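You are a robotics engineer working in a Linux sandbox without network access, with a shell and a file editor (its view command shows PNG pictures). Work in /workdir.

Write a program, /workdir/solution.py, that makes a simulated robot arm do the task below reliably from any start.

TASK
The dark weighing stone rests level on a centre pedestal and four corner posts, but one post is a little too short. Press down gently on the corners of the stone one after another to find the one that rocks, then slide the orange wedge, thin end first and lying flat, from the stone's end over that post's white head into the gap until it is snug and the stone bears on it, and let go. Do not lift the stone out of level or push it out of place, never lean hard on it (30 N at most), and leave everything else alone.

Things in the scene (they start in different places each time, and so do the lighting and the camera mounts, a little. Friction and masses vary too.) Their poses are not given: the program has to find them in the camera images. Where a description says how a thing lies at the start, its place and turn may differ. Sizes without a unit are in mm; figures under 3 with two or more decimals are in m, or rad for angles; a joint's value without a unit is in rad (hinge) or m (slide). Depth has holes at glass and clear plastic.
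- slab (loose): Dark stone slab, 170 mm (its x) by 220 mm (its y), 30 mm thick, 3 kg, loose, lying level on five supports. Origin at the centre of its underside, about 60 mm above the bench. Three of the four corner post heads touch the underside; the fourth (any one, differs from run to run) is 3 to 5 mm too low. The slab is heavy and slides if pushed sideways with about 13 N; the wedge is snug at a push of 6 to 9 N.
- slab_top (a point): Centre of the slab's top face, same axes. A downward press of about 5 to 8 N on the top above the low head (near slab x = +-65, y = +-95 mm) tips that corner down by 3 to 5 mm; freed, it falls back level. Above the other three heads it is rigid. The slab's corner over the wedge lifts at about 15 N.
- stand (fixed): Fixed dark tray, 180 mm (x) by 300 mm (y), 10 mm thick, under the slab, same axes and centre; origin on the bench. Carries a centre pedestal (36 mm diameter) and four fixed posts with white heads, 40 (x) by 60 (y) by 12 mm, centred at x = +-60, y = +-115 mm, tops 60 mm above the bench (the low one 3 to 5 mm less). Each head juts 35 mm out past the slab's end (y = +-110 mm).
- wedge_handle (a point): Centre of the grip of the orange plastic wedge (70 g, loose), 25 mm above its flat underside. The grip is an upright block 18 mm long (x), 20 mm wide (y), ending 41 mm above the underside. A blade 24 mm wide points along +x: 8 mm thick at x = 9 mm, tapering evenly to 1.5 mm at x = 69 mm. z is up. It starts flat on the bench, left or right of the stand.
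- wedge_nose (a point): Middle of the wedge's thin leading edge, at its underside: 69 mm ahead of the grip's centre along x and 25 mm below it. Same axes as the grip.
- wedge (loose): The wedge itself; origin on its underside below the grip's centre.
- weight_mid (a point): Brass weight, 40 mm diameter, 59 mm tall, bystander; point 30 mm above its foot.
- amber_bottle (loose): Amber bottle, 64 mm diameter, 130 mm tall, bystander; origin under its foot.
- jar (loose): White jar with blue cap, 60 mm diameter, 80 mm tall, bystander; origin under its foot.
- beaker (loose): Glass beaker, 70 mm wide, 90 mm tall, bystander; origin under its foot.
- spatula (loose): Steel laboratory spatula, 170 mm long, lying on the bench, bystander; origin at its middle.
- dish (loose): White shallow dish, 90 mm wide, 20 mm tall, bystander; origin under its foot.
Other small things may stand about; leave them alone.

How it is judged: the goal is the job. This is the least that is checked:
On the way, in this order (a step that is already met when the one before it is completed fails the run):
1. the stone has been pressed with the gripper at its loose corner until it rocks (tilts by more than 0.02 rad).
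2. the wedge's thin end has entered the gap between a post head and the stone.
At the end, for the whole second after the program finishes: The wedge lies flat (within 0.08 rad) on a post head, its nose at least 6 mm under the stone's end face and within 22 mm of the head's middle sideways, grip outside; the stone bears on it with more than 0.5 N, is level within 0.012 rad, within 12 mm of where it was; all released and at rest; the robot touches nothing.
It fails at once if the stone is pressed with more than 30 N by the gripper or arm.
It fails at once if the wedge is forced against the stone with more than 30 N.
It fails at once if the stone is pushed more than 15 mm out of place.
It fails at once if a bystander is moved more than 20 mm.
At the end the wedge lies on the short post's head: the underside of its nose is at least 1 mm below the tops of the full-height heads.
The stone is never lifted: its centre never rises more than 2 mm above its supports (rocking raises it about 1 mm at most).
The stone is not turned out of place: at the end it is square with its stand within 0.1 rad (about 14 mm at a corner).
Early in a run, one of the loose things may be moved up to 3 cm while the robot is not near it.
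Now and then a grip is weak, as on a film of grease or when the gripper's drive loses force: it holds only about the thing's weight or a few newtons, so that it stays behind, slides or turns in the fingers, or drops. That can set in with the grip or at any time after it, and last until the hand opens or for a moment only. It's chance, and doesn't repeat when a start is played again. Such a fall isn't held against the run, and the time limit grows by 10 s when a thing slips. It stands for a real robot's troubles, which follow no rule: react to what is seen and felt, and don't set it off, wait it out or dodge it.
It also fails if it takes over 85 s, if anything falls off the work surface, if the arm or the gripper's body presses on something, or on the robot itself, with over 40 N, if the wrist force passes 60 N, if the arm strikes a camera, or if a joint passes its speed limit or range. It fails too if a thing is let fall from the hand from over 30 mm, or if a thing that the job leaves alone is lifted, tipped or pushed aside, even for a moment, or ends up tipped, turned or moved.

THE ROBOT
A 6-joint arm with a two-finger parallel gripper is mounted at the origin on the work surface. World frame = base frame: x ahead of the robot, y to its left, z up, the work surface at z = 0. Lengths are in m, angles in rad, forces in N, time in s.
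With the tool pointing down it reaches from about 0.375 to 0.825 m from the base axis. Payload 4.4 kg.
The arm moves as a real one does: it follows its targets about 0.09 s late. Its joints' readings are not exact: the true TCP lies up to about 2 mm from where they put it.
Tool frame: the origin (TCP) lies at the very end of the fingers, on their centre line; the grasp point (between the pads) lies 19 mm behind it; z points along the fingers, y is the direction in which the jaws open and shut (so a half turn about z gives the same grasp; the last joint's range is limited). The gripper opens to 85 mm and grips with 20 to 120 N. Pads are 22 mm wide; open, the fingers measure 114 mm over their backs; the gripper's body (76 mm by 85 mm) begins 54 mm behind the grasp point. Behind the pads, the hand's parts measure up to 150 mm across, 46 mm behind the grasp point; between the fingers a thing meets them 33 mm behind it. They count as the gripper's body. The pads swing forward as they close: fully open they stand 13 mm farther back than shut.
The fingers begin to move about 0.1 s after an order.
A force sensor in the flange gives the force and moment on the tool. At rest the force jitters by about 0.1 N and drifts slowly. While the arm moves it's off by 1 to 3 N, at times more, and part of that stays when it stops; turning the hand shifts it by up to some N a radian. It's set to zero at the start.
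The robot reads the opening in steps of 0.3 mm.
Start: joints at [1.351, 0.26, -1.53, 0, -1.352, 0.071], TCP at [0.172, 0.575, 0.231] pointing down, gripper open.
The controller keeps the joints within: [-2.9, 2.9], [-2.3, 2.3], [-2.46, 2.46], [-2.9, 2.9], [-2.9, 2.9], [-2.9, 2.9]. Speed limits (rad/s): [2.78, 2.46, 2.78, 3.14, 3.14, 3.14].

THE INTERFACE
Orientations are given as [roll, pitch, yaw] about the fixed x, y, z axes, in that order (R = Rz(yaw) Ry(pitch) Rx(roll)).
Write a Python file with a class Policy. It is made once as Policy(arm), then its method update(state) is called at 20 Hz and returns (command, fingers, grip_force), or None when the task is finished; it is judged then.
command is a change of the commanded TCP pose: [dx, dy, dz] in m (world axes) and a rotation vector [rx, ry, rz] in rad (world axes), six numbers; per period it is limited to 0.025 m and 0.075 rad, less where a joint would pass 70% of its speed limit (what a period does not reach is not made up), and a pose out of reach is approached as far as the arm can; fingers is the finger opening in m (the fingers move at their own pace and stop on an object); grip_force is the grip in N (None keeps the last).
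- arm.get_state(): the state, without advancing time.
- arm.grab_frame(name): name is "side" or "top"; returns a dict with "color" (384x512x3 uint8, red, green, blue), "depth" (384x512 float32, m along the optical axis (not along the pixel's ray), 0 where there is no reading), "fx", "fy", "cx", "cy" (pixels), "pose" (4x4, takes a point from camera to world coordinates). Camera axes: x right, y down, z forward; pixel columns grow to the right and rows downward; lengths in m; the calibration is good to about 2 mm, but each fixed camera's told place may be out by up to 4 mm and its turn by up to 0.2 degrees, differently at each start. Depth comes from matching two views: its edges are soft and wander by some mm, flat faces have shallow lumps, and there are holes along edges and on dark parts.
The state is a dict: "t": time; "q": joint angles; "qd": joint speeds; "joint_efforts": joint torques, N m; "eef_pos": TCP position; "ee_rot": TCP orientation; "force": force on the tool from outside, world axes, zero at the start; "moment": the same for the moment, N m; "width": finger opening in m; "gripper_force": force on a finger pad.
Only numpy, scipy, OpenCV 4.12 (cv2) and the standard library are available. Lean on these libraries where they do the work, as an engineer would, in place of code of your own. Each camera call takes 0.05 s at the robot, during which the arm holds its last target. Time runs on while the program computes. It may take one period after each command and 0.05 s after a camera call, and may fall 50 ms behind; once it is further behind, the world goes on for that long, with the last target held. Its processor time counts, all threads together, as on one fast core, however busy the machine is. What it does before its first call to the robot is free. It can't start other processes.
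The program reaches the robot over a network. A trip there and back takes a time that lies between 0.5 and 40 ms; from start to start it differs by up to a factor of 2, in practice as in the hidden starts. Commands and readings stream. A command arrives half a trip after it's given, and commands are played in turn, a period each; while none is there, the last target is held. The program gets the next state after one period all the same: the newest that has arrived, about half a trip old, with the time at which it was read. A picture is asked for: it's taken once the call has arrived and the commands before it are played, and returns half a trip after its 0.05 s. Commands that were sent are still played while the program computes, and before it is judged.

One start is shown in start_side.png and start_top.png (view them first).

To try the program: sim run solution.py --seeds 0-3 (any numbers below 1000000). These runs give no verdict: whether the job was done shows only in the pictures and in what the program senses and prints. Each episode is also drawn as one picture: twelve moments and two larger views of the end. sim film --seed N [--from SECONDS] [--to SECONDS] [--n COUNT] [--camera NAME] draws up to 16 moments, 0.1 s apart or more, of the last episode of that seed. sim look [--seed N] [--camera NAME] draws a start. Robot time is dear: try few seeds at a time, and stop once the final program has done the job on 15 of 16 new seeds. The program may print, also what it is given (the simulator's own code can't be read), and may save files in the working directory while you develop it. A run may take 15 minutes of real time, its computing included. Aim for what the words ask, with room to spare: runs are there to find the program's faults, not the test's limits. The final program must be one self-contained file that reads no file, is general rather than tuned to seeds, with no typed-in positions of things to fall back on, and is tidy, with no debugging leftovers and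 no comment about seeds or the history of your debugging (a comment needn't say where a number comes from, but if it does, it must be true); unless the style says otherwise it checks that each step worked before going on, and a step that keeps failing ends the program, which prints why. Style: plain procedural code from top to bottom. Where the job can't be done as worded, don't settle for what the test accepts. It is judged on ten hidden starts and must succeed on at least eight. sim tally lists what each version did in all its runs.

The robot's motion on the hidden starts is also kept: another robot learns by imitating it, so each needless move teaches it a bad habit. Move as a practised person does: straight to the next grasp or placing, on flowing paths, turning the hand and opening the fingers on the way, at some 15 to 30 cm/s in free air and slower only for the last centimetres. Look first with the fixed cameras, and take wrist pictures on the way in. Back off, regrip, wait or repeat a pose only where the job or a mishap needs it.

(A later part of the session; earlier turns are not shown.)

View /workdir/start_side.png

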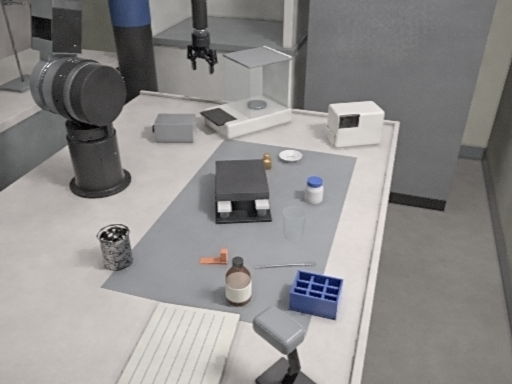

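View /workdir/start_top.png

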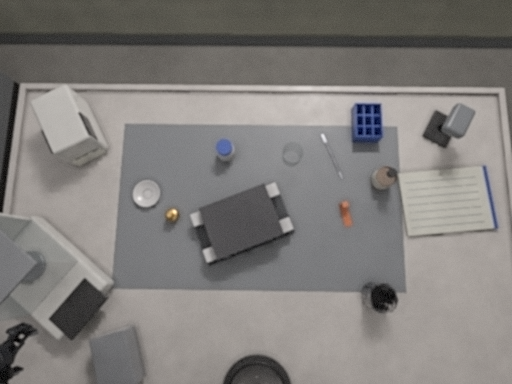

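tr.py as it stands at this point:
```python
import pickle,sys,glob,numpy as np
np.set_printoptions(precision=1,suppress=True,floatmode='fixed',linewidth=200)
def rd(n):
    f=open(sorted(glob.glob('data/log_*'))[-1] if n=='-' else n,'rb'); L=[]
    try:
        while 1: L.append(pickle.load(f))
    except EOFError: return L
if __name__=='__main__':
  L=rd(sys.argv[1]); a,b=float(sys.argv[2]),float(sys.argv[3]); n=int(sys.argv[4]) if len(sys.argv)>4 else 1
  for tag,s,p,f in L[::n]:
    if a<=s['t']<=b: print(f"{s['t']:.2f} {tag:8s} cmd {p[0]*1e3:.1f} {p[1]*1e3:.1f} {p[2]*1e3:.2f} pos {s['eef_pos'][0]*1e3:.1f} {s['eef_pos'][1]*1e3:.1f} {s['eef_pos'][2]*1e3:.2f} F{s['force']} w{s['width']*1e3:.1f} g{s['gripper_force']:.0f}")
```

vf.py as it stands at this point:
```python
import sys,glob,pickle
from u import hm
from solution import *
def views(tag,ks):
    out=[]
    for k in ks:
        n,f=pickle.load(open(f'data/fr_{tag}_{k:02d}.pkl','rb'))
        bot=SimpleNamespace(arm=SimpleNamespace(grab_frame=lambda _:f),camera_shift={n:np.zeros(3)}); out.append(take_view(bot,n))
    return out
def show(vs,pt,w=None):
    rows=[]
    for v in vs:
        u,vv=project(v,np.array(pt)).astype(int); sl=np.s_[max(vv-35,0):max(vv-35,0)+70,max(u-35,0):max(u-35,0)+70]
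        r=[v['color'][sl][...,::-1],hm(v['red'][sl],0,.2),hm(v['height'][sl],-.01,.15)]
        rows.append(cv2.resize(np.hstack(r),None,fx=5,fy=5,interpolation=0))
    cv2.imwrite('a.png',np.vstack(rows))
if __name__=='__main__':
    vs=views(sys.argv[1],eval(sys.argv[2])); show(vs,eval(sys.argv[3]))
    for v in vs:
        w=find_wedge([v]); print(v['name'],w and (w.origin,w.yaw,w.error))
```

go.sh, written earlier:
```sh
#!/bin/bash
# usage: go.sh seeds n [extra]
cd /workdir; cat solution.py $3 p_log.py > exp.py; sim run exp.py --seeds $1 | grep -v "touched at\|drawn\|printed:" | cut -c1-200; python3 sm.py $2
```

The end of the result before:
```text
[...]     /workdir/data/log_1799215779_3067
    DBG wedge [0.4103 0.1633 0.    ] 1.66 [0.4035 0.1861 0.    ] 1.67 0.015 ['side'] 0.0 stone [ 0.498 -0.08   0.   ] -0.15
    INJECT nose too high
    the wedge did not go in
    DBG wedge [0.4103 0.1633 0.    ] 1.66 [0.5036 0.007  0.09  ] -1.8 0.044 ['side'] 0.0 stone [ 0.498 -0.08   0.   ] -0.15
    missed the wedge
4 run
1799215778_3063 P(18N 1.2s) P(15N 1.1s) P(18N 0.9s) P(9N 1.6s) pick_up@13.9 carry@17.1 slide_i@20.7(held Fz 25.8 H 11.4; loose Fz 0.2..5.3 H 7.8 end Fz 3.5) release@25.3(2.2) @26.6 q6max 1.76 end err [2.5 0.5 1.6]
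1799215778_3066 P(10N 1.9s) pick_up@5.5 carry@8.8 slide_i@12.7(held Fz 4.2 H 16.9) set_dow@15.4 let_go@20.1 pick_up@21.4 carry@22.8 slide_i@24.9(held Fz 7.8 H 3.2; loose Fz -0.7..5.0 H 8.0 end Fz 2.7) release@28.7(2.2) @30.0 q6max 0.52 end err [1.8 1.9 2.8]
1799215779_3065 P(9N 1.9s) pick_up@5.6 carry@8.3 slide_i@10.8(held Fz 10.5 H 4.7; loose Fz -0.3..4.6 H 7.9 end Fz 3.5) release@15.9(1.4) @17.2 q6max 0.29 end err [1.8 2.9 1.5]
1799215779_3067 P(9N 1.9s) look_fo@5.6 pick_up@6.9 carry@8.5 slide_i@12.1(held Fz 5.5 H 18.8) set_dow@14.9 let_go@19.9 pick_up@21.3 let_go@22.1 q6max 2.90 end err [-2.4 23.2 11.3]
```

```bash
cd /workdir; python3 - <<'E'
from tr import *
np.set_printoptions(precision=3)
for tag,s,p,f in rd('data/log_1799215779_3067.pkl'):
    if s['t']>19.5 and int(s['t']*20)%2==0 or s['t']>21.3: print(round(s['t'],2),tag,p,s['eef_pos'],s['q'][5].round(3),s['force'].round(1),round(s['width'],3))
E
ls data/fr_1799215779_3067*; python3 vf.py 1799215779_3067 6,7 .5,0,.09; cp a.png b.png; python3 vf.py 1799215424_17369 0,1 .58,.35,0;python3 -c "
import cv2,numpy as np; cv2.imwrite('a.png',np.vstack([cv2.imread('b.png'),cv2.imread('a.png')]))"
```

View /workdir/a.png

```text
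19.54 set_dow/touch_d/touch_d [ 0.508 -0.011  0.108  2.990  0.079 -0.012] [0.506 0.012 0.111] -2.9 [ 1.300  1.100 -0.300] 0.017
19.64 set_dow/touch_d/touch_d [ 0.508 -0.011  0.107  2.990  0.079 -0.012] [0.506 0.012 0.110] -2.9 [ 1.700  1.000 -0.200] 0.017
19.74 set_dow/touch_d/touch_d [ 0.508 -0.011  0.106  2.990  0.079 -0.012] [0.506 0.012 0.109] -2.9 [ 1.800  0.900 -0.600] 0.017
19.84 set_dow/touch_d/touch_d [ 0.508 -0.011  0.105  2.990  0.079 -0.012] [0.506 0.012 0.108] -2.9 [ 1.400  0.700 -0.500] 0.017
19.94 let_go/set_fin [ 0.508 -0.011  0.106  2.990  0.079 -0.012] [0.506 0.012 0.108] -2.9 [1.800 3.100 7.100] 0.017
20.04 let_go/set_fin [ 0.508 -0.011  0.106  2.990  0.079 -0.012] [0.506 0.012 0.108] -2.9 [2.100 4.300 8.900] 0.017
20.14 let_go/set_fin [ 0.508 -0.011  0.106  2.990  0.079 -0.012] [0.506 0.012 0.108] -2.9 [1.800 0.800 0.500] 0.03
20.24 let_go/glide [ 0.508 -0.011  0.107  2.990  0.079 -0.012] [0.506 0.012 0.108] -2.9 [1.700 0.700 0.200] 0.043
20.34 let_go/glide [ 0.508 -0.011  0.109  2.990  0.079 -0.012] [0.506 0.012 0.108] -2.9 [1.700 0.900 0.100] 0.044
20.44 let_go/glide [ 0.508 -0.011  0.111  2.990  0.079 -0.012] [0.506 0.012 0.108] -2.9 [1.500 0.800 0.100] 0.044
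20.54 let_go/glide [ 0.508 -0.011  0.114  2.990  0.079 -0.012] [0.504 0.011 0.108] -2.9 [ 1.400  1.400 -0.100] 0.044
20.64 let_go/glide [ 0.508 -0.011  0.120  2.990  0.079 -0.012] [0.502 0.011 0.110] -2.9 [ 1.600  0.600 -0.400] 0.044
20.74 let_go/glide [ 0.508 -0.011  0.127  2.990  0.079 -0.012] [0.501 0.011 0.114] -2.9 [ 1.400  1.100 -1.400] 0.044
20.84 let_go/glide [ 0.508 -0.011  0.138  2.990  0.077 -0.012] [0.503 0.012 0.123] -2.9 [ 1.100  0.300 -0.000] 0.044
20.94 let_go/glide [ 0.508 -0.011  0.153  2.990  0.045 -0.007] [0.505 0.012 0.134] -2.897 [ 0.400  1.600 -0.400] 0.044
21.04 let_go/glide [ 0.508 -0.011  0.165  2.990  0.019 -0.003] [0.505 0.009 0.149] -2.87 [1.000 0.100 0.100] 0.044
21.14 let_go/glide [ 0.508 -0.011  0.173  2.990  0.003 -0.000] [0.507 0.010 0.164] -2.839 [1.900 0.400 1.600] 0.044
21.24 let_go/glide [ 0.508 -0.011  0.176  2.990 -0.000  0.000] [0.508 0.012 0.175] -2.818 [1.800 1.500 1.000] 0.044
21.53 pick_up/reach/glide [ 0.507 -0.007  0.173  2.990 -0.000  0.000] [0.507 0.013 0.180] -2.808 [1.600 1.000 0.100] 0.044
21.58 pick_up/reach/glide [ 0.507 -0.005  0.169  2.990 -0.000  0.000] [0.507 0.013 0.180] -2.806 [ 1.500  0.800 -0.200] 0.044
21.63 pick_up/reach/glide [ 0.506 -0.002  0.165  2.990 -0.000  0.000] [0.507 0.013 0.180] -2.803 [ 1.600  0.900 -0.200] 0.044
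21.68 pick_up/reach/glide [ 0.505  0.000  0.158  2.975 -0.000  0.000] [0.507 0.015 0.180] -2.799 [0.400 0.700 0.500] 0.044
21.73 pick_up/reach/glide [ 0.505  0.002  0.151  2.952 -0.000  0.000] [0.508 0.018 0.177] -2.793 [1.400 0.500 1.700] 0.044
21.78 pick_up/reach/glide [ 0.504  0.004  0.142  2.925 -0.000  0.000] [0.509 0.021 0.173] -2.78 [0.600 1.600 0.300] 0.044
21.83 pick_up/reach/glide [0.504 0.005 0.134 2.909 0.000 0.000] [0.507 0.024 0.166] -2.759 [-0.100 -0.200  1.100] 0.044
21.88 pick_up/reach/glide [0.504 0.006 0.127 2.909 0.000 0.000] [0.506 0.026 0.158] -2.732 [1.300 2.400 1.200] 0.044
21.93 pick_up/reach/glide [0.504 0.006 0.121 2.909 0.000 0.000] [0.505 0.028 0.148] -2.709 [1.700 2.300 1.000] 0.044
21.98 pick_up/reach/glide [0.504 0.007 0.116 2.909 0.000 0.000] [0.503 0.029 0.139] -2.696 [0.000 2.200 0.300] 0.044
22.03 pick_up/reach/glide [0.504 0.007 0.112 2.909 0.000 0.000] [0.502 0.030 0.130] -2.69 [0.900 1.900 0.300] 0.044
22.08 let_go/set_fin [0.504 0.007 0.112 2.909 0.000 0.000] [0.501 0.030 0.124] -2.686 [-28.900  46.100 106.800] 0.044
data/fr_1799215779_3067_00.pkl
data/fr_1799215779_3067_01.pkl
data/fr_1799215779_3067_02.pkl
data/fr_1799215779_3067_03.pkl
data/fr_1799215779_3067_04.pkl
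data/fr_1799215779_3067_05.pkl
data/fr_1799215779_3067_06.pkl
data/fr_1799215779_3067_07.pkl
top None
side (array([0.50339063, 0.01154735, 0.09      ]), np.float64(-1.7990805525552758), np.float64(0.04247348588323051))
top (array([5.86967425e-01, 3.51714399e-01, 1.04083409e-17]), np.float64(-0.6573467483377211), np.float64(0.016091986710370324))
side (array([5.78209710e-01, 3.52787779e-01, 1.04083409e-17]), np.float64(-0.9126616132140777), np.float64(0.04122739815106353))
```

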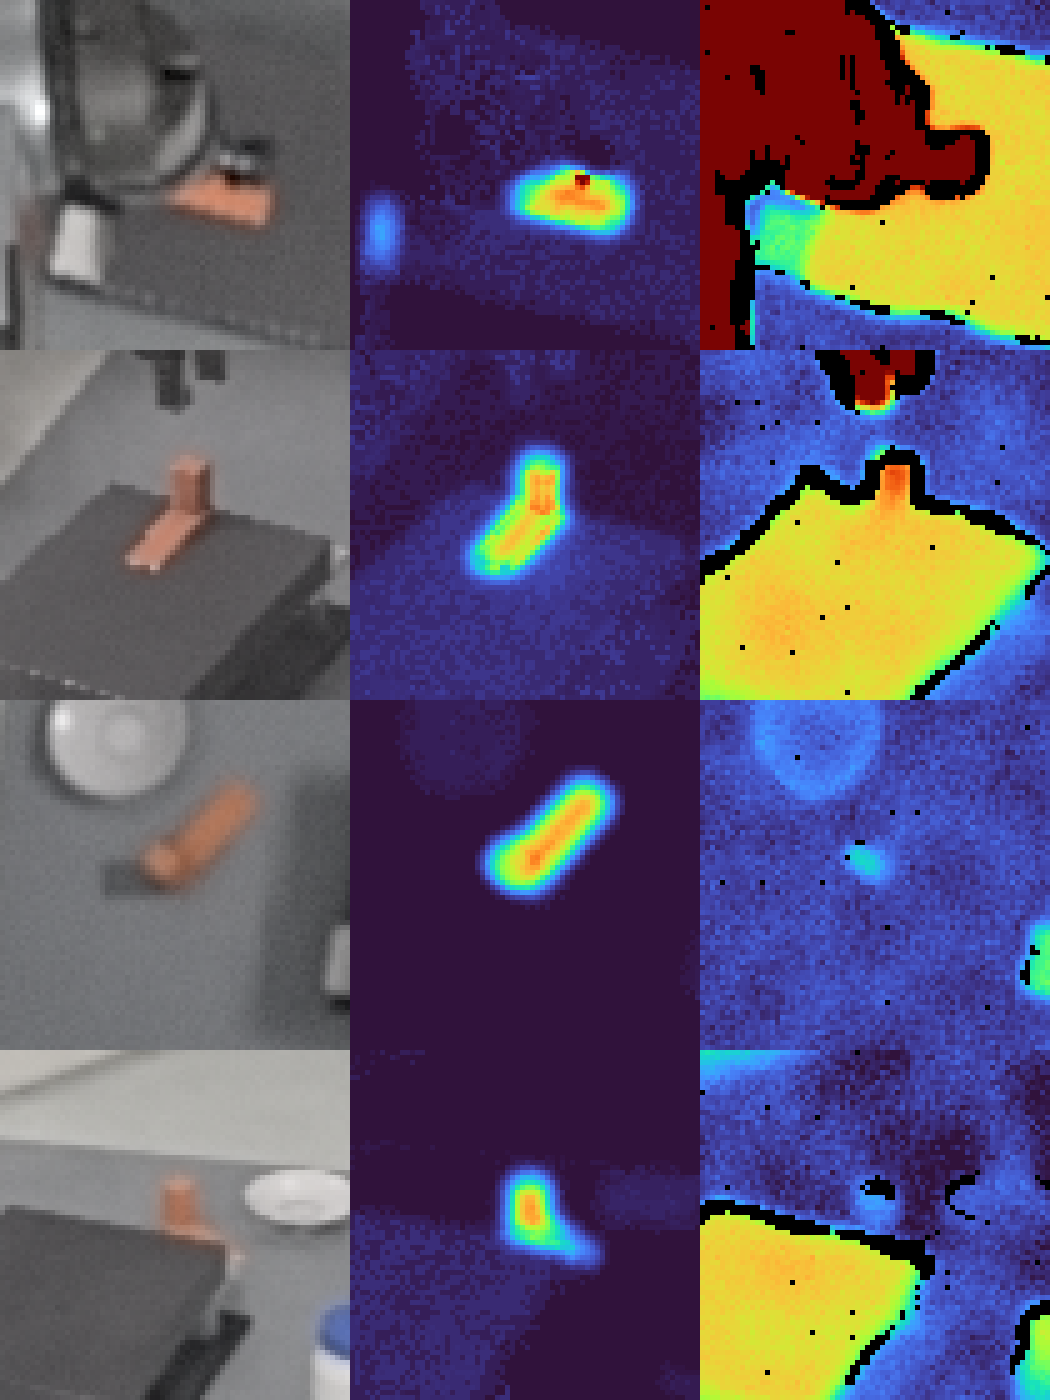

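```bash
cd /workdir && cat -n solution.py
```

```bash
cd /workdir && cat go.sh p_log.py p_inj.py sm.py; ls
```

```text
     1	"""Find the corner at which the weighing stone rocks, and shim it with the wedge.
     2	
     3	The job is written as generators: every `yield` hands one command to the arm
     4	and gets the next state back. `job`, near the end, lists the steps.
     5	"""
     6	from types import SimpleNamespace
     7	
     8	import cv2
     9	import numpy as np
    10	from scipy.optimize import least_squares
    11	from scipy.spatial.transform import Rotation
    12	
    13	DT = 0.05
    14	UP = np.array([0.0, 0.0, 1.0])
    15	
    16	# The stone and its stand, in the stone's axes.
    17	STONE_HALF = np.array([0.085, 0.110])
    18	STONE_TOP = 0.090
    19	HIGHEST_LOW_HEAD = 0.057
    20	HEAD_X = 0.060
    21	PRESS_POINT = np.array([0.070, 0.097])
    22	
    23	# The wedge, from the point of its underside below the grip.
    24	NOSE = 0.069
    25	GRIP_LENGTH = 0.018
    26	WEDGE_MIDDLE = np.array([0.022, 0.0, 0.012])
    27	GRIP_CORNERS = np.array([[x, y, z] for x in (-0.009, 0.009) for y in (-0.010, 0.010) for z in (0, 0.041)])
    28	BLADE_CORNERS = np.array([[x, y, z] for x, top in ((0.009, 0.008), (NOSE, 0.0015))
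    29	                          for y in (-0.012, 0.012) for z in (0, top)])
    30	
    31	# The arm.
    32	SHOULDER_HEIGHT = 0.345
    33	UPPER_ARM = 0.376
    34	FOREARM = 0.514
    35	HAND_OFFSET = 0.043      # to the right of the base's axis
    36	WRIST_OFFSET = 0.064     # to the right of the forearm's axis
    37	WRIST_TO_TCP = 0.365
    38	LAST_JOINT_RANGE = 2.85
    39	TRAVEL_SPEED = 0.28
    40	TURN_SPEED = 1.35
    41	ACCELERATION = 0.5
    42	CREEP_SPEED = 0.004
    43	GRIP_FORCE = 30.0
    44	
    45	# The handling.
    46	HOLD_HEIGHT = 0.012      # fingertips above the wedge's underside, clear of the blade
    47	OPEN_WIDTH = 0.044
    48	LOOSE_WIDTH = 0.022
    49	RELEASE_WIDTH = 0.030
    50	LANDING_GAP = 0.014      # nose to the stone's end face at touch-down
    51	LANDING_PITCH = 0.08     # nose down
    52	LOOSEN_DEPTH = 0.006     # a nose under the stone keeps the wedge from tipping off the head
    53	SNUG_DEPTHS = (0.008, 0.042)
    54	SNUG_FORCE = 6.5
    55	STAND_UP_LEAN = 1.2
    56	TRIES = 5
    57	
    58	
    59	class Failure(Exception):
    60	    """The job cannot be completed."""
    61	
    62	
    63	def wrap(angle):
    64	    return (angle + np.pi) % (2 * np.pi) - np.pi
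    65	
    66	
    67	def turn(yaw):
    68	    return Rotation.from_euler("z", yaw).as_matrix()
    69	
    70	
    71	# ---------------------------------------------------------------- seeing
    72	
    73	def project(view, points):
    74	    """Pixel coordinates of world points."""
    75	    p = (points - view["pose"][:3, 3]) @ view["pose"][:3, :3]
    76	    return p[..., :2] / p[..., 2:] * [view["fx"], view["fy"]] + [view["cx"], view["cy"]]
    77	
    78	
    79	def rays(view, u, v):
    80	    """World directions through pixels, scaled to unit depth."""
    81	    d = np.stack([(u - view["cx"]) / view["fx"], (v - view["cy"]) / view["fy"], np.ones(np.shape(u))], -1)
    82	    return d @ view["pose"][:3, :3].T
    83	
    84	
    85	def on_plane(view, u, v, z):
    86	    """Where the rays through pixels meet the level plane at height z."""
    87	    d, eye = rays(view, u, v), view["pose"][:3, 3]
    88	    return eye + d * ((z - eye[2]) / d[..., 2:])
    89	
    90	
    91	def take_view(bot, name):
    92	    """A picture with, for each pixel, its height above the bench (NaN in holes) and its redness."""
    93	    view = dict(bot.arm.grab_frame(name), name=name)
    94	    view["pose"] = view["pose"].copy()
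    95	    view["pose"][:3, 3] += bot.camera_shift[name]
    96	    v, u = np.ogrid[:view["depth"].shape[0], :view["depth"].shape[1]]
    97	    a, b, c, eye = view["pose"][2]
    98	    height = eye + view["depth"] * (a * (u - view["cx"]) / view["fx"] + b * (v - view["cy"]) / view["fy"] + c)
    99	    height[view["depth"] == 0] = np.nan
   100	    sample = height[::4, ::4]
   101	    view["height"] = height - np.median(sample[np.abs(sample) < 0.015])
   102	    red, green, blue = cv2.split(view["color"].astype(np.float32))
   103	    yellowness = np.maximum(green - blue - 0.8 * (red - green), 0)
   104	    view["red"] = (red - green - yellowness) / (red + green + blue + 30)
   105	    return view
   106	
   107	
   108	def take_views(bot):
   109	    return [take_view(bot, "top"), take_view(bot, "side")]
   110	
   111	
   112	def find_stone(top):
   113	    """Centre (on the bench) and yaw of the stone: the rectangle of its size at its height."""
   114	    mask = (np.abs(top["height"] - STONE_TOP) < 0.014).astype(np.uint8)
   115	    mask = cv2.morphologyEx(mask, cv2.MORPH_CLOSE, np.ones((3, 3)))
   116	    mask = cv2.morphologyEx(mask, cv2.MORPH_OPEN, np.ones((3, 3)))
   117	    for outline in cv2.findContours(mask, cv2.RETR_EXTERNAL, cv2.CHAIN_APPROX_NONE)[0]:
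   118	        edge = on_plane(top, outline[:, 0, 0], outline[:, 0, 1], STONE_TOP)[:, :2]
   119	        if not 0.8 < cv2.contourArea(edge.astype(np.float32)) / np.prod(2 * STONE_HALF) < 1.6:
   120	            continue
   121	        centre, size, degrees = cv2.minAreaRect(edge.astype(np.float32))
   122	        yaw = np.radians(degrees + (90 if size[0] > size[1] else 0))
   123	
   124	        def misfit(p):
   125	            local = (edge - p[:2]) @ turn(p[2])[:2, :2]
   126	            return (np.abs(local) - STONE_HALF - p[3]).max(axis=1)
   127	
   128	        fit = least_squares(misfit, [*centre, yaw, 0.0], loss="cauchy", f_scale=0.002, x_scale=[1, 1, 10, 1])
   129	        if np.median(np.abs(fit.fun)) < 0.003 and abs(fit.x[3]) < 0.007:
   130	            return SimpleNamespace(centre=np.array([*fit.x[:2], 0.0]), yaw=wrap(2 * fit.x[2]) / 2)
   131	    return None
   132	
   133	
   134	def find_obstacles(top):
   135	    """Points of whatever stands on the bench but the wedge. Depth holes are glass, taken to be 0.11 m tall."""
   136	    wedge = cv2.dilate((cv2.blur(top["red"], (3, 3)) > 0.1).astype(np.uint8), np.ones((9, 9))) > 0
   137	    v, u = np.nonzero((top["height"] > 0.012) & (top["height"] < 0.2) & ~wedge)
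   138	    solid = on_plane(top, u, v, top["height"][v, u, None])
   139	    holes = cv2.morphologyEx(np.isnan(top["height"]).astype(np.uint8), cv2.MORPH_OPEN, np.ones((4, 4)))
   140	    v, u = np.nonzero(holes)
   141	    return np.vstack([solid, on_plane(top, u, v, 0.05) + 0.06 * UP])
   142	
   143	
   144	def tallest_between(obstacles, start, end, radius):
   145	    """Height of the tallest thing within a radius of the way from start to end."""
   146	    way, offsets = (end - start)[:2], obstacles[:, :2] - start[:2]
   147	    share = np.clip(offsets @ way / max(way @ way, 1e-9), 0, 1)
   148	    near = np.linalg.norm(offsets - np.outer(share, way), axis=1) < radius
   149	    return obstacles[near, 2].max(initial=0.0)
   150	
   151	
   152	def room_for_hand(obstacles, point, yaw):
   153	    """Whether the open hand, pointing down with its fingertips at a point, is clear of the obstacles."""
   154	    across, along, height = ((obstacles - point) @ turn(yaw)).T
   155	    fingers = (np.abs(across) < 0.02) & (height > np.interp(np.abs(along), [0.037, 0.068], [0.012, 0.06], right=1))
   156	    body = (np.hypot(across, along) < 0.046) & (height > 0.07)
   157	    return np.sum(fingers | body) < 3
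   158	
   159	
   160	def wedge_patch(view, point):
   161	    """The redness round a point of the wedge's support, or None if the wedge is not in plain sight there."""
   162	    half = int(0.075 * view["fx"] / np.linalg.norm(point - view["pose"][:3, 3]))
   163	    u0, v0 = np.clip(project(view, point + 0.012 * UP) - half, 0, np.array(view["red"].shape[::-1]) - 2 * half).astype(int)
   164	    window = np.s_[v0:v0 + 2 * half, u0:u0 + 2 * half]
   165	    red = view["red"][window]
   166	    clear = cv2.dilate((view["height"][window] > point[2] + 0.06).astype(np.uint8), np.ones((5, 5))) == 0
   167	    if np.sum(red > 0.06) < 30 or clear[red > 0.06].mean() < 0.85:
   168	        return None
   169	    return SimpleNamespace(view=view, corner=(u0, v0), red=red, clear=clear)
   170	
   171	
   172	def silhouette(patch, origin, axes):
   173	    """The wedge's outline in a patch, as blurred as the camera's colours."""
   174	    fine, n = 4, len(patch.red)
   175	    image = np.zeros((fine * n, fine * n), np.uint8)
   176	    for corners in (GRIP_CORNERS, BLADE_CORNERS):
   177	        pixels = (project(patch.view, origin + corners @ axes.T) - patch.corner + 0.5) * fine - 0.5
   178	        cv2.fillConvexPoly(image, cv2.convexHull((pixels * 16).astype(np.int32)), 255, cv2.LINE_8, 4)
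   179	    image = cv2.resize(image, (n, n), interpolation=cv2.INTER_AREA)
   180	    return cv2.GaussianBlur(image.astype(np.float32) / 255, (0, 0), 1.3)
   181	
   182	
   183	def patch_misfit(patch, origin, axes):
   184	    """Residuals of a patch against the wedge's silhouette; their squares sum to 0 for a match, 1 for none."""
   185	    seen, model = (a[patch.clear] - a[patch.clear].mean() for a in (patch.red, silhouette(patch, origin, axes)))
   186	    return (seen / np.linalg.norm(seen) - model / (np.linalg.norm(model) + 1e-6)) / np.sqrt(2)
   187	
   188	
   189	def fit_wedge(patches, middle, yaw, roll=0.0):
   190	    """Fit the pose of a wedge that lies, rolled about its length, with its middle near a point of its support."""
   191	    rolled = Rotation.from_euler("x", roll).as_matrix()
   192	    offset = rolled @ WEDGE_MIDDLE
   193	    offset[2] = (BLADE_CORNERS @ rolled.T)[:, 2].min()
   194	    steps = np.array([0.001, 0.001, 0.03])
   195	
   196	    def pose(p):
   197	        x, y, swing = p * steps
   198	        heading = turn(yaw + swing)
   199	        return middle + [x, y, 0] - heading @ offset, heading @ rolled
   200	
   201	    def misfit(p):
   202	        origin, axes = pose(p)
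   203	        return np.concatenate([patch_misfit(patch, origin, axes) for patch in patches])
   204	
   205	    def slopes(p):
   206	        return np.column_stack([(misfit(p + step) - misfit(p - step)) / 2 for step in np.eye(3)])
   207	
   208	    fit = least_squares(misfit, np.zeros(3), slopes, method="lm", ftol=0.01, max_nfev=8)
   209	    origin, axes = pose(fit.x)
   210	    return SimpleNamespace(origin=origin, axes=axes, yaw=wrap(yaw + fit.x[2] * steps[2]), roll=roll,
   211	                           middle=middle + [*(fit.x * steps)[:2], 0], patches=patches,
   212	                           error=2 * fit.cost / len(patches))
   213	
   214	
   215	def find_wedge(views, rolls=(0.0,), tolerance=0.07):
   216	    """The wedge, lying on the bench or on the stone; None if no orange patch has its shape."""
   217	    for view in views:
   218	        orange = (view["red"] > 0.06) & (view["height"] > -0.02) & (view["height"] < 0.15)
   219	        _, labels, stats, _ = cv2.connectedComponentsWithStats(orange.astype(np.uint8))
   220	        for label in np.flatnonzero((stats[:, cv2.CC_STAT_AREA] > 30) & (stats[:, cv2.CC_STAT_AREA] < 900)):
   221	            v, u = np.nonzero(labels == label)
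   222	            support = STONE_TOP if np.median(view["height"][v, u]) > STONE_TOP - 0.01 else 0.0
   223	            points = on_plane(view, u, v, support + 0.012)
   224	            middle = points.mean(0) - 0.012 * UP
   225	            patches = [patch for patch in (wedge_patch(each, middle) for each in views) if patch]
   226	            if not patches:
   227	                continue
   228	            axis = np.linalg.eigh(np.cov(points[:, :2].T))[1][:, 1]
   229	            starts = 2 if view["name"] == "top" and len(rolls) == 1 else 6
   230	            yaws = np.arctan2(axis[1], axis[0]) + np.arange(starts) * 2 * np.pi / starts
   231	            rough = min((fit_wedge(patches, middle, yaw, roll) for yaw in yaws for roll in rolls),
   232	                        key=lambda fit: fit.error)
   233	            wedge = fit_wedge(patches, rough.middle, rough.yaw, rough.roll)
   234	            if wedge.error < tolerance:
   235	                return wedge
   236	    return None
   237	
   238	
   239	def survey(bot):
   240	    """Find the stone, the wedge and the obstacles, and make the two cameras agree on the wedge."""
   241	    for _ in range(TRIES):
   242	        views = take_views(bot)
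   243	        stone, wedge = find_stone(views[0]), find_wedge(views, tolerance=0.12)
   244	        if stone and wedge:
   245	            break
   246	    else:
   247	        raise Failure("cannot find the " + ("wedge" if stone else "stone"))
   248	    if len(wedge.patches) == 2:
   249	        by_top, by_side = (fit_wedge([patch], wedge.middle, wedge.yaw).middle for patch in wedge.patches)
   250	        bot.camera_shift = {"top": 0.3 * (by_side - by_top), "side": 0.7 * (by_top - by_side)}
   251	        stone.centre += bot.camera_shift["top"]
   252	    return SimpleNamespace(stone=stone, wedge=wedge, obstacles=find_obstacles(views[0]))
   253	
   254	
   255	# ---------------------------------------------------------------- moving
   256	# A pose is [x, y, z, yaw, lean_x, lean_y]: the hand points down, turned by yaw
   257	# and then leant by a level rotation vector.
   258	
   259	def attitude(pose):
   260	    return Rotation.from_rotvec([pose[4], pose[5], 0]) * Rotation.from_euler("xyz", [np.pi, 0, pose[3]])
   261	
   262	
   263	def step(bot, pose):
   264	    """Command one period's move to a pose."""
   265	    command = np.concatenate([pose[:3] - bot.pose[:3], (attitude(pose) * attitude(bot.pose).inv()).as_rotvec()])
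   266	    bot.speed = np.linalg.norm(command[:3]) / DT
   267	    bot.pose = pose
   268	    bot.state = yield command, bot.fingers, GRIP_FORCE
   269	    bot.forces = bot.forces[-3:] + [bot.state["force"]]
   270	
   271	
   272	def nudge(bot, shift, lean=(0, 0)):
   273	    yield from step(bot, bot.pose + [*shift, 0, *lean[:2]])
   274	
   275	
   276	def dwell(bot, seconds):
   277	    for _ in range(round(seconds / DT)):
   278	        yield from step(bot, bot.pose)
   279	
   280	
   281	def rounded_path(points):
   282	    """Closely spaced points along a polyline with its corners rounded off, and their distances along it."""
   283	    points = np.array(points, float)
   284	    points = points[np.r_[True, np.linalg.norm(np.diff(points, axis=0), axis=1) > 1e-5]]
   285	    t = np.linspace(0, 1, 1000)[:, None]
   286	    pieces = [points[:1]]
   287	    for i in range(1, len(points) - 1):
   288	        ends = []
   289	        for j in (i - 1, i + 1):
   290	            leg = points[j] - points[i]
   291	            share = 1.0 if j in (0, len(points) - 1) else 0.5
   292	            ends.append(points[i] + leg * min(share, 0.06 / np.linalg.norm(leg)))
   293	        pieces.append((1 - t) ** 2 * ends[0] + 2 * t * (1 - t) * points[i] + t ** 2 * ends[1])
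   294	    path = np.vstack(pieces + [points[-1:]])
   295	    along = np.r_[0, np.cumsum(np.linalg.norm(np.diff(path, axis=0), axis=1))]
< truncated lines 296-423 >
...over a corner's head: the middle of its mouth (on the bench) and the way in."""
   424	    yaw = stone.yaw - corner[1] * np.pi / 2
   425	    mouth = stone.centre + turn(stone.yaw) @ [*(corner * [HEAD_X, STONE_HALF[1]]), 0]
   426	    return SimpleNamespace(mouth=mouth, yaw=yaw, inward=turn(yaw)[:, 0], sideways=turn(yaw)[:, 1])
   427	
   428	
   429	def plan_yaws(bot, origin, heading, slot):
   430	    """Hand yaws to grip the wedge, front and back, and to insert it; None if the last joint's range allows none."""
   431	    plans = []
   432	    for at_slot in slot.yaw + np.pi / 2 + np.pi * np.arange(-3, 3):
   433	        for at_wedge in at_slot - wrap(slot.yaw - heading) + 2 * np.pi * np.arange(-1, 2):
   434	            if (abs(last_joint(origin, at_wedge)) < LAST_JOINT_RANGE
   435	                    and abs(last_joint(slot.mouth - NOSE * slot.inward, at_slot)) < LAST_JOINT_RANGE - 0.12):
   436	                plans.append((at_wedge, at_slot))
   437	    return min(plans, key=lambda p: abs(p[0] - bot.pose[3]) + abs(p[1] - p[0]), default=None)
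   438	
   439	
   440	def stand_aside(bot, point):
   441	    """Swing the arm away from a point, so that the top camera can see it."""
   442	    azimuth = np.arctan2(point[1], point[0])
   443	    goal = turn(azimuth - np.copysign(0.75, azimuth)) @ [0.45, 0, 0.2]
   444	    yield from glide(bot, [[*bot.pose[:2], 0.2], goal], yaw=np.arctan2(goal[1], goal[0]), turn_margins=(0.05, 0))
   445	    yield from dwell(bot, 0.2)
   446	
   447	
   448	def look_for_wedge(bot, scene, expected, rolls):
   449	    """Find the wedge from where the arm is, or else from above its expected place, or else from aside."""
   450	    wedge = find_wedge(take_views(bot), rolls)
   451	    if wedge is None and np.linalg.norm((expected - bot.pose[:3])[:2]) > 0.05:
   452	        height = max(tallest_between(scene.obstacles, bot.pose[:3], expected, 0.06), STONE_TOP) + 0.04
   453	        yield from glide(bot, arch(bot, np.array([*expected[:2], height]), height))
   454	        wedge = find_wedge(take_views(bot), rolls)
   455	    if wedge is None:
   456	        yield from stand_aside(bot, expected)
   457	        wedge = find_wedge(take_views(bot), rolls, tolerance=0.12)
   458	    if wedge is None:
   459	        raise Failure("cannot see the wedge lying anywhere that it can be picked up from")
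   460	    return wedge
   461	
   462	
   463	def reach(bot, scene, point, yaw):
   464	    """Bring the fingertips down to a point, opening them on the way. False if they meet something."""
   465	    if not room_for_hand(scene.obstacles, point, yaw):
   466	        raise Failure("the wedge lies too close to something else to be gripped")
   467	    start = bot.pose[:3]
   468	    height = max(tallest_between(scene.obstacles, start, point, 0.06) + 0.03, point[2] + 0.06)
   469	
   470	    def watch():
   471	        if np.linalg.norm(bot.state["eef_pos"] - start) > 0.01:
   472	            bot.fingers = OPEN_WIDTH
   473	        return np.linalg.norm(bot.pose[:3] - point) < 0.04 and bot.state["force"][2] - bot.forces[0][2] > 8
   474	
   475	    return (yield from glide(bot, arch(bot, point, height), yaw, turn_margins=(0.015, 0.05),
   476	                             ease_out=(0.015, 0.2), watch=watch))
   477	
   478	
   479	def grip(bot):
   480	    """Stop the descent and close the fingers. True if they hold the wedge."""
   481	    bot.fingers = 0.0
   482	    yield from nudge(bot, (bot.state["eef_pos"][2] - 0.001 - bot.pose[2]) * UP)
   483	    yield from set_fingers(bot, 0.0)
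   484	    return holding(bot)
   485	
   486	
   487	def let_go(bot, width, height):
   488	    """Open the fingers and draw them straight up, off the wedge's grip, to a height."""
   489	    yield from set_fingers(bot, width)
   490	    if height > bot.pose[2] + 0.005:
   491	        yield from glide(bot, [[*bot.pose[:2], height]], turn_margins=(0.033, 0), ease_in=(0.012, 0.25))
   492	
   493	
   494	def pick_up(bot, scene, wedge, slot):
   495	    """Grip the wedge by the front and back of its grip. Returns the hand's yaw for the slot, or None.
   496	
   497	    If the last joint's range allows no such grip, the wedge is first turned a little where it lies.
   498	    """
   499	    point = wedge.origin + HOLD_HEIGHT * UP
   500	    for twist in sorted(np.arange(-6, 7) * 0.1, key=abs):
   501	        yaws = plan_yaws(bot, wedge.origin, wedge.yaw + twist, slot)
   502	        if yaws:
   503	            break
   504	    if twist == 0:
   505	        if not (yield from reach(bot, scene, point, yaws[0])):
   506	            return None
   507	    else:
   508	        crosswise = yaws[0] + np.copysign(np.pi / 2, last_joint(point, yaws[0]))
   509	        if not ((yield from reach(bot, scene, point, crosswise - twist)) and (yield from grip(bot))):
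   510	            return None
   511	        yield from glide(bot, [point + 0.008 * UP], crosswise)
   512	        yield from set_fingers(bot, OPEN_WIDTH)
   513	        yield from glide(bot, [point + 0.001 * UP], yaws[0])
   514	        yield from dwell(bot, 0.1)
   515	    return yaws[1] if (yield from grip(bot)) else None
   516	
   517	
   518	def stand_up(bot, scene, wedge):
   519	    """Pick up a wedge that lies on its side, roll it most of the way upright and let it settle on the stone."""
   520	    outward = arm_plane(scene.stone.centre)[0]
   521	    heading = -np.sign(wedge.roll) * outward
   522	    spot = SimpleNamespace(mouth=scene.stone.centre + 0.04 * heading, inward=heading,
   523	                           yaw=np.arctan2(heading[1], heading[0]))
   524	    at_wedge, at_stone = plan_yaws(bot, wedge.origin, wedge.yaw, spot)
   525	    point = wedge.origin + 0.026 * wedge.axes[:, 2]
   526	    point[2] = wedge.middle[2] + 0.003
   527	    if (yield from reach(bot, scene, point, at_wedge)) and (yield from grip(bot)):
   528	        goal = spot.mouth - NOSE * heading + (STONE_TOP + 0.03) * UP
   529	        yield from glide(bot, arch(bot, goal, 0.18), at_stone, STAND_UP_LEAN * outward, turn_margins=(0.1, 0.04),
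   530	                         ease_out=(0.008, 0.3), watch=lambda: not holding(bot))
   531	        yield from dwell(bot, 0.3)
   532	
   533	
   534	def carry(bot, scene, slot, yaw, support):
   535	    """Carry the wedge to just above the low head, tipping its nose down. False if it is lost on the way."""
   536	    start = bot.pose[:3]
   537	    hang = bot.state["eef_pos"][2] - support + NOSE * LANDING_PITCH
   538	    goal = slot.mouth - (LANDING_GAP + NOSE - HOLD_HEIGHT * LANDING_PITCH) * slot.inward
   539	    goal[2] = HIGHEST_LOW_HEAD + 0.001 + hang
   540	    height = max(tallest_between(scene.obstacles, start, goal, 0.085), STONE_TOP) + hang + 0.018
   541	    way = arch(bot, goal, height)
   542	    way[1] -= 0.02 * slot.inward
   543	    rise = max(tallest_between(scene.obstacles, start, start, 0.09) - support, 0.0) + 0.01
   544	
   545	    def watch():
   546	        landing = np.linalg.norm(bot.pose[:3] - goal) < 0.03
   547	        return not holding(bot) or (landing and bot.state["force"][2] - bot.forces[0][2] > 4)
   548	
   549	    lean = LANDING_PITCH * slot.sideways
   550	    arrived = yield from glide(bot, way, yaw, lean, turn_margins=(rise, 0.06), ease_out=(CREEP_SPEED, 0.25), watch=watch)
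   551	    if not arrived and holding(bot):
   552	        print("the wedge has slid down in the fingers")
   553	        yield from glide(bot, [[*goal[:2], bot.state["eef_pos"][2] + 0.008]], yaw, lean)
   554	        yield from dwell(bot, 0.3)
   555	    return holding(bot)
   556	
   557	
   558	def touch_down(bot, speed, distance):
   559	    """Lower the wedge until it touches. Returns the force reading from before the touch, or None."""
   560	    zero, lowest = np.mean(bot.forces, axis=0), bot.pose[2] - distance
   561	    while bot.state["force"][2] - zero[2] < 1.5:
   562	        if not holding(bot) or bot.pose[2] < lowest:
   563	            return None
   564	        yield from nudge(bot, -speed * DT * UP)
   565	    yield from nudge(bot, 0.15 * speed * UP)
   566	    return zero
   567	
   568	
   569	def swing(bot, slot, advance, sink=-np.inf):
   570	    """Advance the fingertips along the slot by turning the hand about the wrist.
   571	
   572	    The turn itself moves them up or down a little. The large joints make that
   573	    up to a descent of `sink`, but never lift: reversing would make them jerk.
   574	    """
   575	    outward, _, slope = arm_plane(bot.pose[:3])
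   576	    lean = -advance / WRIST_TO_TCP * slot.sideways
   577	    shift = np.cross(lean, attitude(bot.pose).apply([0, 0, WRIST_TO_TCP]))
   578	    shift -= WRIST_OFFSET * (lean @ outward) * (UP + slope * outward)
   579	    shift[2] = min(shift[2], -sink)
   580	    yield from nudge(bot, shift, lean)
   581	
   582	
   583	def slide_in(bot, slot):
   584	    """Set the nose on the head and slide the wedge in. True once it is snug.
   585	
   586	    The hand swings about the wrist, which lays the wedge flat and spares the
   587	    large joints a reversal. Once the nose is under the stone the fingers
   588	    loosen, so that the wedge finds its own seat while the rear one pushes.
   589	    """
   590	    zero = yield from touch_down(bot, CREEP_SPEED, 0.02)
   591	    if zero is None:
   592	        return False
   593	    loose = False
   594	    while holding(bot):
   595	        force = bot.state["force"] - zero
   596	        push = -force @ slot.inward
   597	        slack = max(bot.state["width"] - GRIP_LENGTH, 0) / 2
   598	        depth = (bot.state["eef_pos"] - slot.mouth) @ slot.inward + NOSE - slack
   599	        if loose and bot.state["width"] > LOOSE_WIDTH - 0.001 and push > SNUG_FORCE:
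   600	            print(f"stopped at {push:.1f} N, {depth * 1000:.0f} mm in")
   601	            return depth > SNUG_DEPTHS[0]
   602	        if depth > SNUG_DEPTHS[1] or (not loose and push > SNUG_FORCE + 0.4 * abs(force[2])):
   603	            break
   604	        if depth > LOOSEN_DEPTH:
   605	            loose, bot.fingers = True, LOOSE_WIDTH
   606	        if loose:
   607	            advance = DT * (0.004 if push > 1.5 + 0.4 * abs(force[2]) else 0.012)
   608	            sink = 0.03 * advance
   609	        else:
   610	            advance = DT * 0.016
   611	            sink = NOSE * advance / WRIST_TO_TCP + min(0.00002 * (3 - force[2]), 0.00005)
   612	        yield from swing(bot, slot, advance, sink)
   613	    return False
   614	
   615	
   616	def release(bot, slot):
   617	    """Let go of the snug wedge, centring the fingers on its grip so that they rise clear of it."""
   618	    bot.fingers = RELEASE_WIDTH
   619	    for _ in range(2):
   620	        yield from swing(bot, slot, -0.0022)
   621	    yield from let_go(bot, RELEASE_WIDTH, bot.pose[2] + 0.08)
   622	
   623	
   624	def set_down_on_stone(bot, scene, slot):
   625	    """Draw the wedge out of the slot and lay it on the stone, the nearest clear surface, for a fresh grip."""
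   626	    yield from set_fingers(bot, 0.0)
   627	    back = slot.mouth - (NOSE + LANDING_GAP) * slot.inward + (bot.pose[2] + 0.002) * UP
   628	    goal = scene.stone.centre - 0.07 * slot.inward + (STONE_TOP + HOLD_HEIGHT + 0.03) * UP
   629	    way = [back, back + 0.03 * UP, [*back[:2], goal[2] + 0.01], goal]
   630	    yield from glide(bot, way, lean=LANDING_PITCH * slot.sideways, ease_in=(0.02, 0.3), ease_out=(0.01, 0.2))
   631	    yield from touch_down(bot, 0.01, 0.032)
   632	
   633	
   634	def wedge_in_slot(views, slot):
   635	    """Whether a camera sees the wedge's grip standing over the head, outside the stone."""
   636	    axis = [slot.mouth - out * slot.inward + (HIGHEST_LOW_HEAD + 0.035) * UP for out in np.linspace(0.036, 0.056, 5)]
   637	    for view in views:
   638	        u, v = np.round(project(view, np.array(axis))).astype(int).T
   639	        if cv2.dilate(cv2.blur(view["red"], (3, 3)), np.ones((5, 5)))[v, u].max() > 0.06:
   640	            return True
   641	    return False
   642	
   643	
   644	# ---------------------------------------------------------------- the job
   645	
   646	def job(bot):
   647	    scene = survey(bot)
   648	    corner = yield from find_loose_corner(bot, scene)
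   649	    slot = locate_slot(scene.stone, corner)
   650	
   651	    expected, rolls = scene.wedge.origin, (0.0,)
   652	    for _ in range(TRIES):
   653	        wedge = yield from look_for_wedge(bot, scene, expected, rolls)
   654	        print('DBG wedge', scene.wedge.origin.round(4), round(scene.wedge.yaw,2), wedge.origin.round(4), round(wedge.yaw,2), round(wedge.error,3), [p.view['name'] for p in wedge.patches], wedge.roll, 'stone', scene.stone.centre.round(3), round(scene.stone.yaw,2))
   655	        rolls = (0.0, np.pi / 2, -np.pi / 2)
   656	        if wedge.roll:
   657	            print("the wedge lies on its side")
   658	            yield from stand_up(bot, scene, wedge)
   659	        elif (yaw := (yield from pick_up(bot, scene, wedge, slot))) is None:
   660	            print("missed the wedge")
   661	        elif not (yield from carry(bot, scene, slot, yaw, wedge.origin[2])):
   662	            print("the wedge slipped out of the fingers")
   663	        elif not (yield from slide_in(bot, slot)):
   664	            print("the wedge did not go in")
   665	            if holding(bot):
   666	                yield from set_down_on_stone(bot, scene, slot)
   667	        else:
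   668	            yield from release(bot, slot)
   669	            if wedge_in_slot(take_views(bot), slot):
   670	                return
   671	            yield from stand_aside(bot, slot.mouth)
   672	            if wedge_in_slot(take_views(bot), slot):
   673	                return
   674	            print("the wedge did not stay in")
   675	            expected = slot.mouth
   676	            continue
   677	        expected = bot.pose[:3]
   678	        yield from let_go(bot, OPEN_WIDTH, tallest_between(scene.obstacles, expected, expected, 0.03) + 0.08)
   679	    raise Failure(f"the wedge is not in after {TRIES} tries")
   680	
   681	
   682	class Policy:
   683	    def __init__(self, arm):
   684	        self.arm = arm
   685	        self.job = None
   686	
   687	    def update(self, state):
   688	        try:
   689	            if self.job is not None:
   690	                return self.job.send(state)
   691	            self.bot = SimpleNamespace(
   692	                arm=self.arm, state=state, forces=[state["force"]], fingers=state["width"], speed=0.0,
   693	                pose=np.array([*state["eef_pos"], state["ee_rot"][2], 0.0, 0.0]),
   694	                camera_shift={"top": np.zeros(3), "side": np.zeros(3)})
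   695	            self.job = job(self.bot)
   696	            return next(self.job)
   697	        except StopIteration:
   698	            return None
   699	        except Failure as failure:
   700	            print("Giving up:", failure)
   701	            return None
```

```text
#!/bin/bash
# usage: go.sh seeds n [extra]
cd /workdir; cat solution.py $3 p_log.py > exp.py; sim run exp.py --seeds $1 | grep -v "touched at\|drawn\|printed:" | cut -c1-200; python3 sm.py $2

import pickle as _pk, os as _os, time as _time
_P=Policy
class _Arm:
    def __init__(s,a): s.a=a; s.n=0; s.name='/workdir/data/log_%d_%d'%(_time.time(),_os.getpid())
    def grab_frame(s,n):
        f=s.a.grab_frame(n); _pk.dump((n,f),open(s.name.replace('log_','fr_')+'_%02d.pkl'%s.n,'wb')); s.n+=1; return f
class Policy(_P):
    def update(self,state):
        if not hasattr(self,'log'):
            self.arm=_Arm(self.arm); print(self.arm.name)
            self.log=open(self.arm.name+'.pkl','wb')
        r=_P.update(self,state)
        b=self.bot
        g=self.job; names=[]
        while g is not None and getattr(g,'gi_frame',None): names.append(g.gi_code.co_name); g=g.gi_yieldfrom
        _pk.dump(('/'.join(n[:7] for n in names[1:] if n not in('step','nudge')),state,b.pose.copy(),b.fingers),self.log); self.log.flush()
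        return r

_td=touch_down; _carry=carry; _n=[0,0]
def _mode(bot): return bot.mode
def carry(bot,scene,slot,yaw,support):
    _n[0]+=1; bot.mode=int(scene.wedge.origin[0]*1e3)%2
    if _n[0]==1 and bot.mode==1:
        print('INJECT wedge hangs 9 mm lower than believed'); support+=.009
    return (yield from _carry(bot,scene,slot,yaw,support))
def touch_down(bot,speed,distance):
    _n[1]+=1; z=yield from _td(bot,speed,distance)
    if _n[1]==1 and bot.mode==0:
        print('INJECT nose too high'); yield from glide(bot,[bot.pose[:3]+.009*UP],lean=bot.pose[4:]); yield from dwell(bot,.5)
    return z
"""summary of the last n logs"""
from tr import *
import itertools
for n in sorted(glob.glob('data/log_*'))[-int(sys.argv[1]):]:
    L=rd(n); out=[]
    for tag,g in itertools.groupby(enumerate(L),lambda x:x[1][0].split('/')[0]+('P' if 'press' in x[1][0] else '')):
        g=list(g); i,k=g[0][0],g[-1][0]; txt=f"{tag}@{L[i][1]['t']:.1f}"
        if tag.endswith('P'): F=np.array([x[1]['force'][2] for x in L[i:k+8]]); txt=f"P({F.max()-F[0]:.0f}N {(k-i)/20:.1f}s)"
        if tag=='slide_i':
            F=np.array([x[1]['force'] for x in L[i:k+8]])-L[i][1]['force']; w=np.array([x[1]['width'] for x in L[i:k+8]]); H=np.linalg.norm(F[:,:2],axis=1); lo=w>.021
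            txt+=f"(held Fz {F[~lo,2].max():.1f} H {H[~lo].max():.1f}"+(f"; loose Fz {F[lo,2].min():.1f}..{F[lo,2].max():.1f} H {H[lo].max():.1f} end Fz {F[k-i,2]:.1f})" if lo.any() else ')')
        if tag=='release' and k-i>10: F=np.array([x[1]['force'] for x in L[i+7:i+28]]); txt+=f"({np.abs(F-np.median(F,0)).max():.1f})"
        if tag!='find_lo': out.append(txt)
    print(n[9:-4],' '.join(out),'q6max %.2f'%max(abs(x[1]['q'][5]) for x in L),'end err',((L[-1][1]['eef_pos']-L[-1][2][:3])*1e3))
a.png
b.png
cap.py
d.py
data
exp.py
go.sh
idn.py
idn2.py
idn3.py
idn4.py
idn5.py
idn6.py
idn7.py
idn8.py
j1.png
j2.png
k2.py
kin.py
m_side.png
m_top.png
off.py
p_check.py
p_drop.py
p_exp.py
p_head.py
p_inj.py
p_log.py
p_move.py
p_see.py
pa.py
pics
sm.py
solution.py
start_side.png
start_top.png
t1.py
t2.py
tr.py
tr2.py
u.py
v.py
vf.py
when.py
wk.py
```

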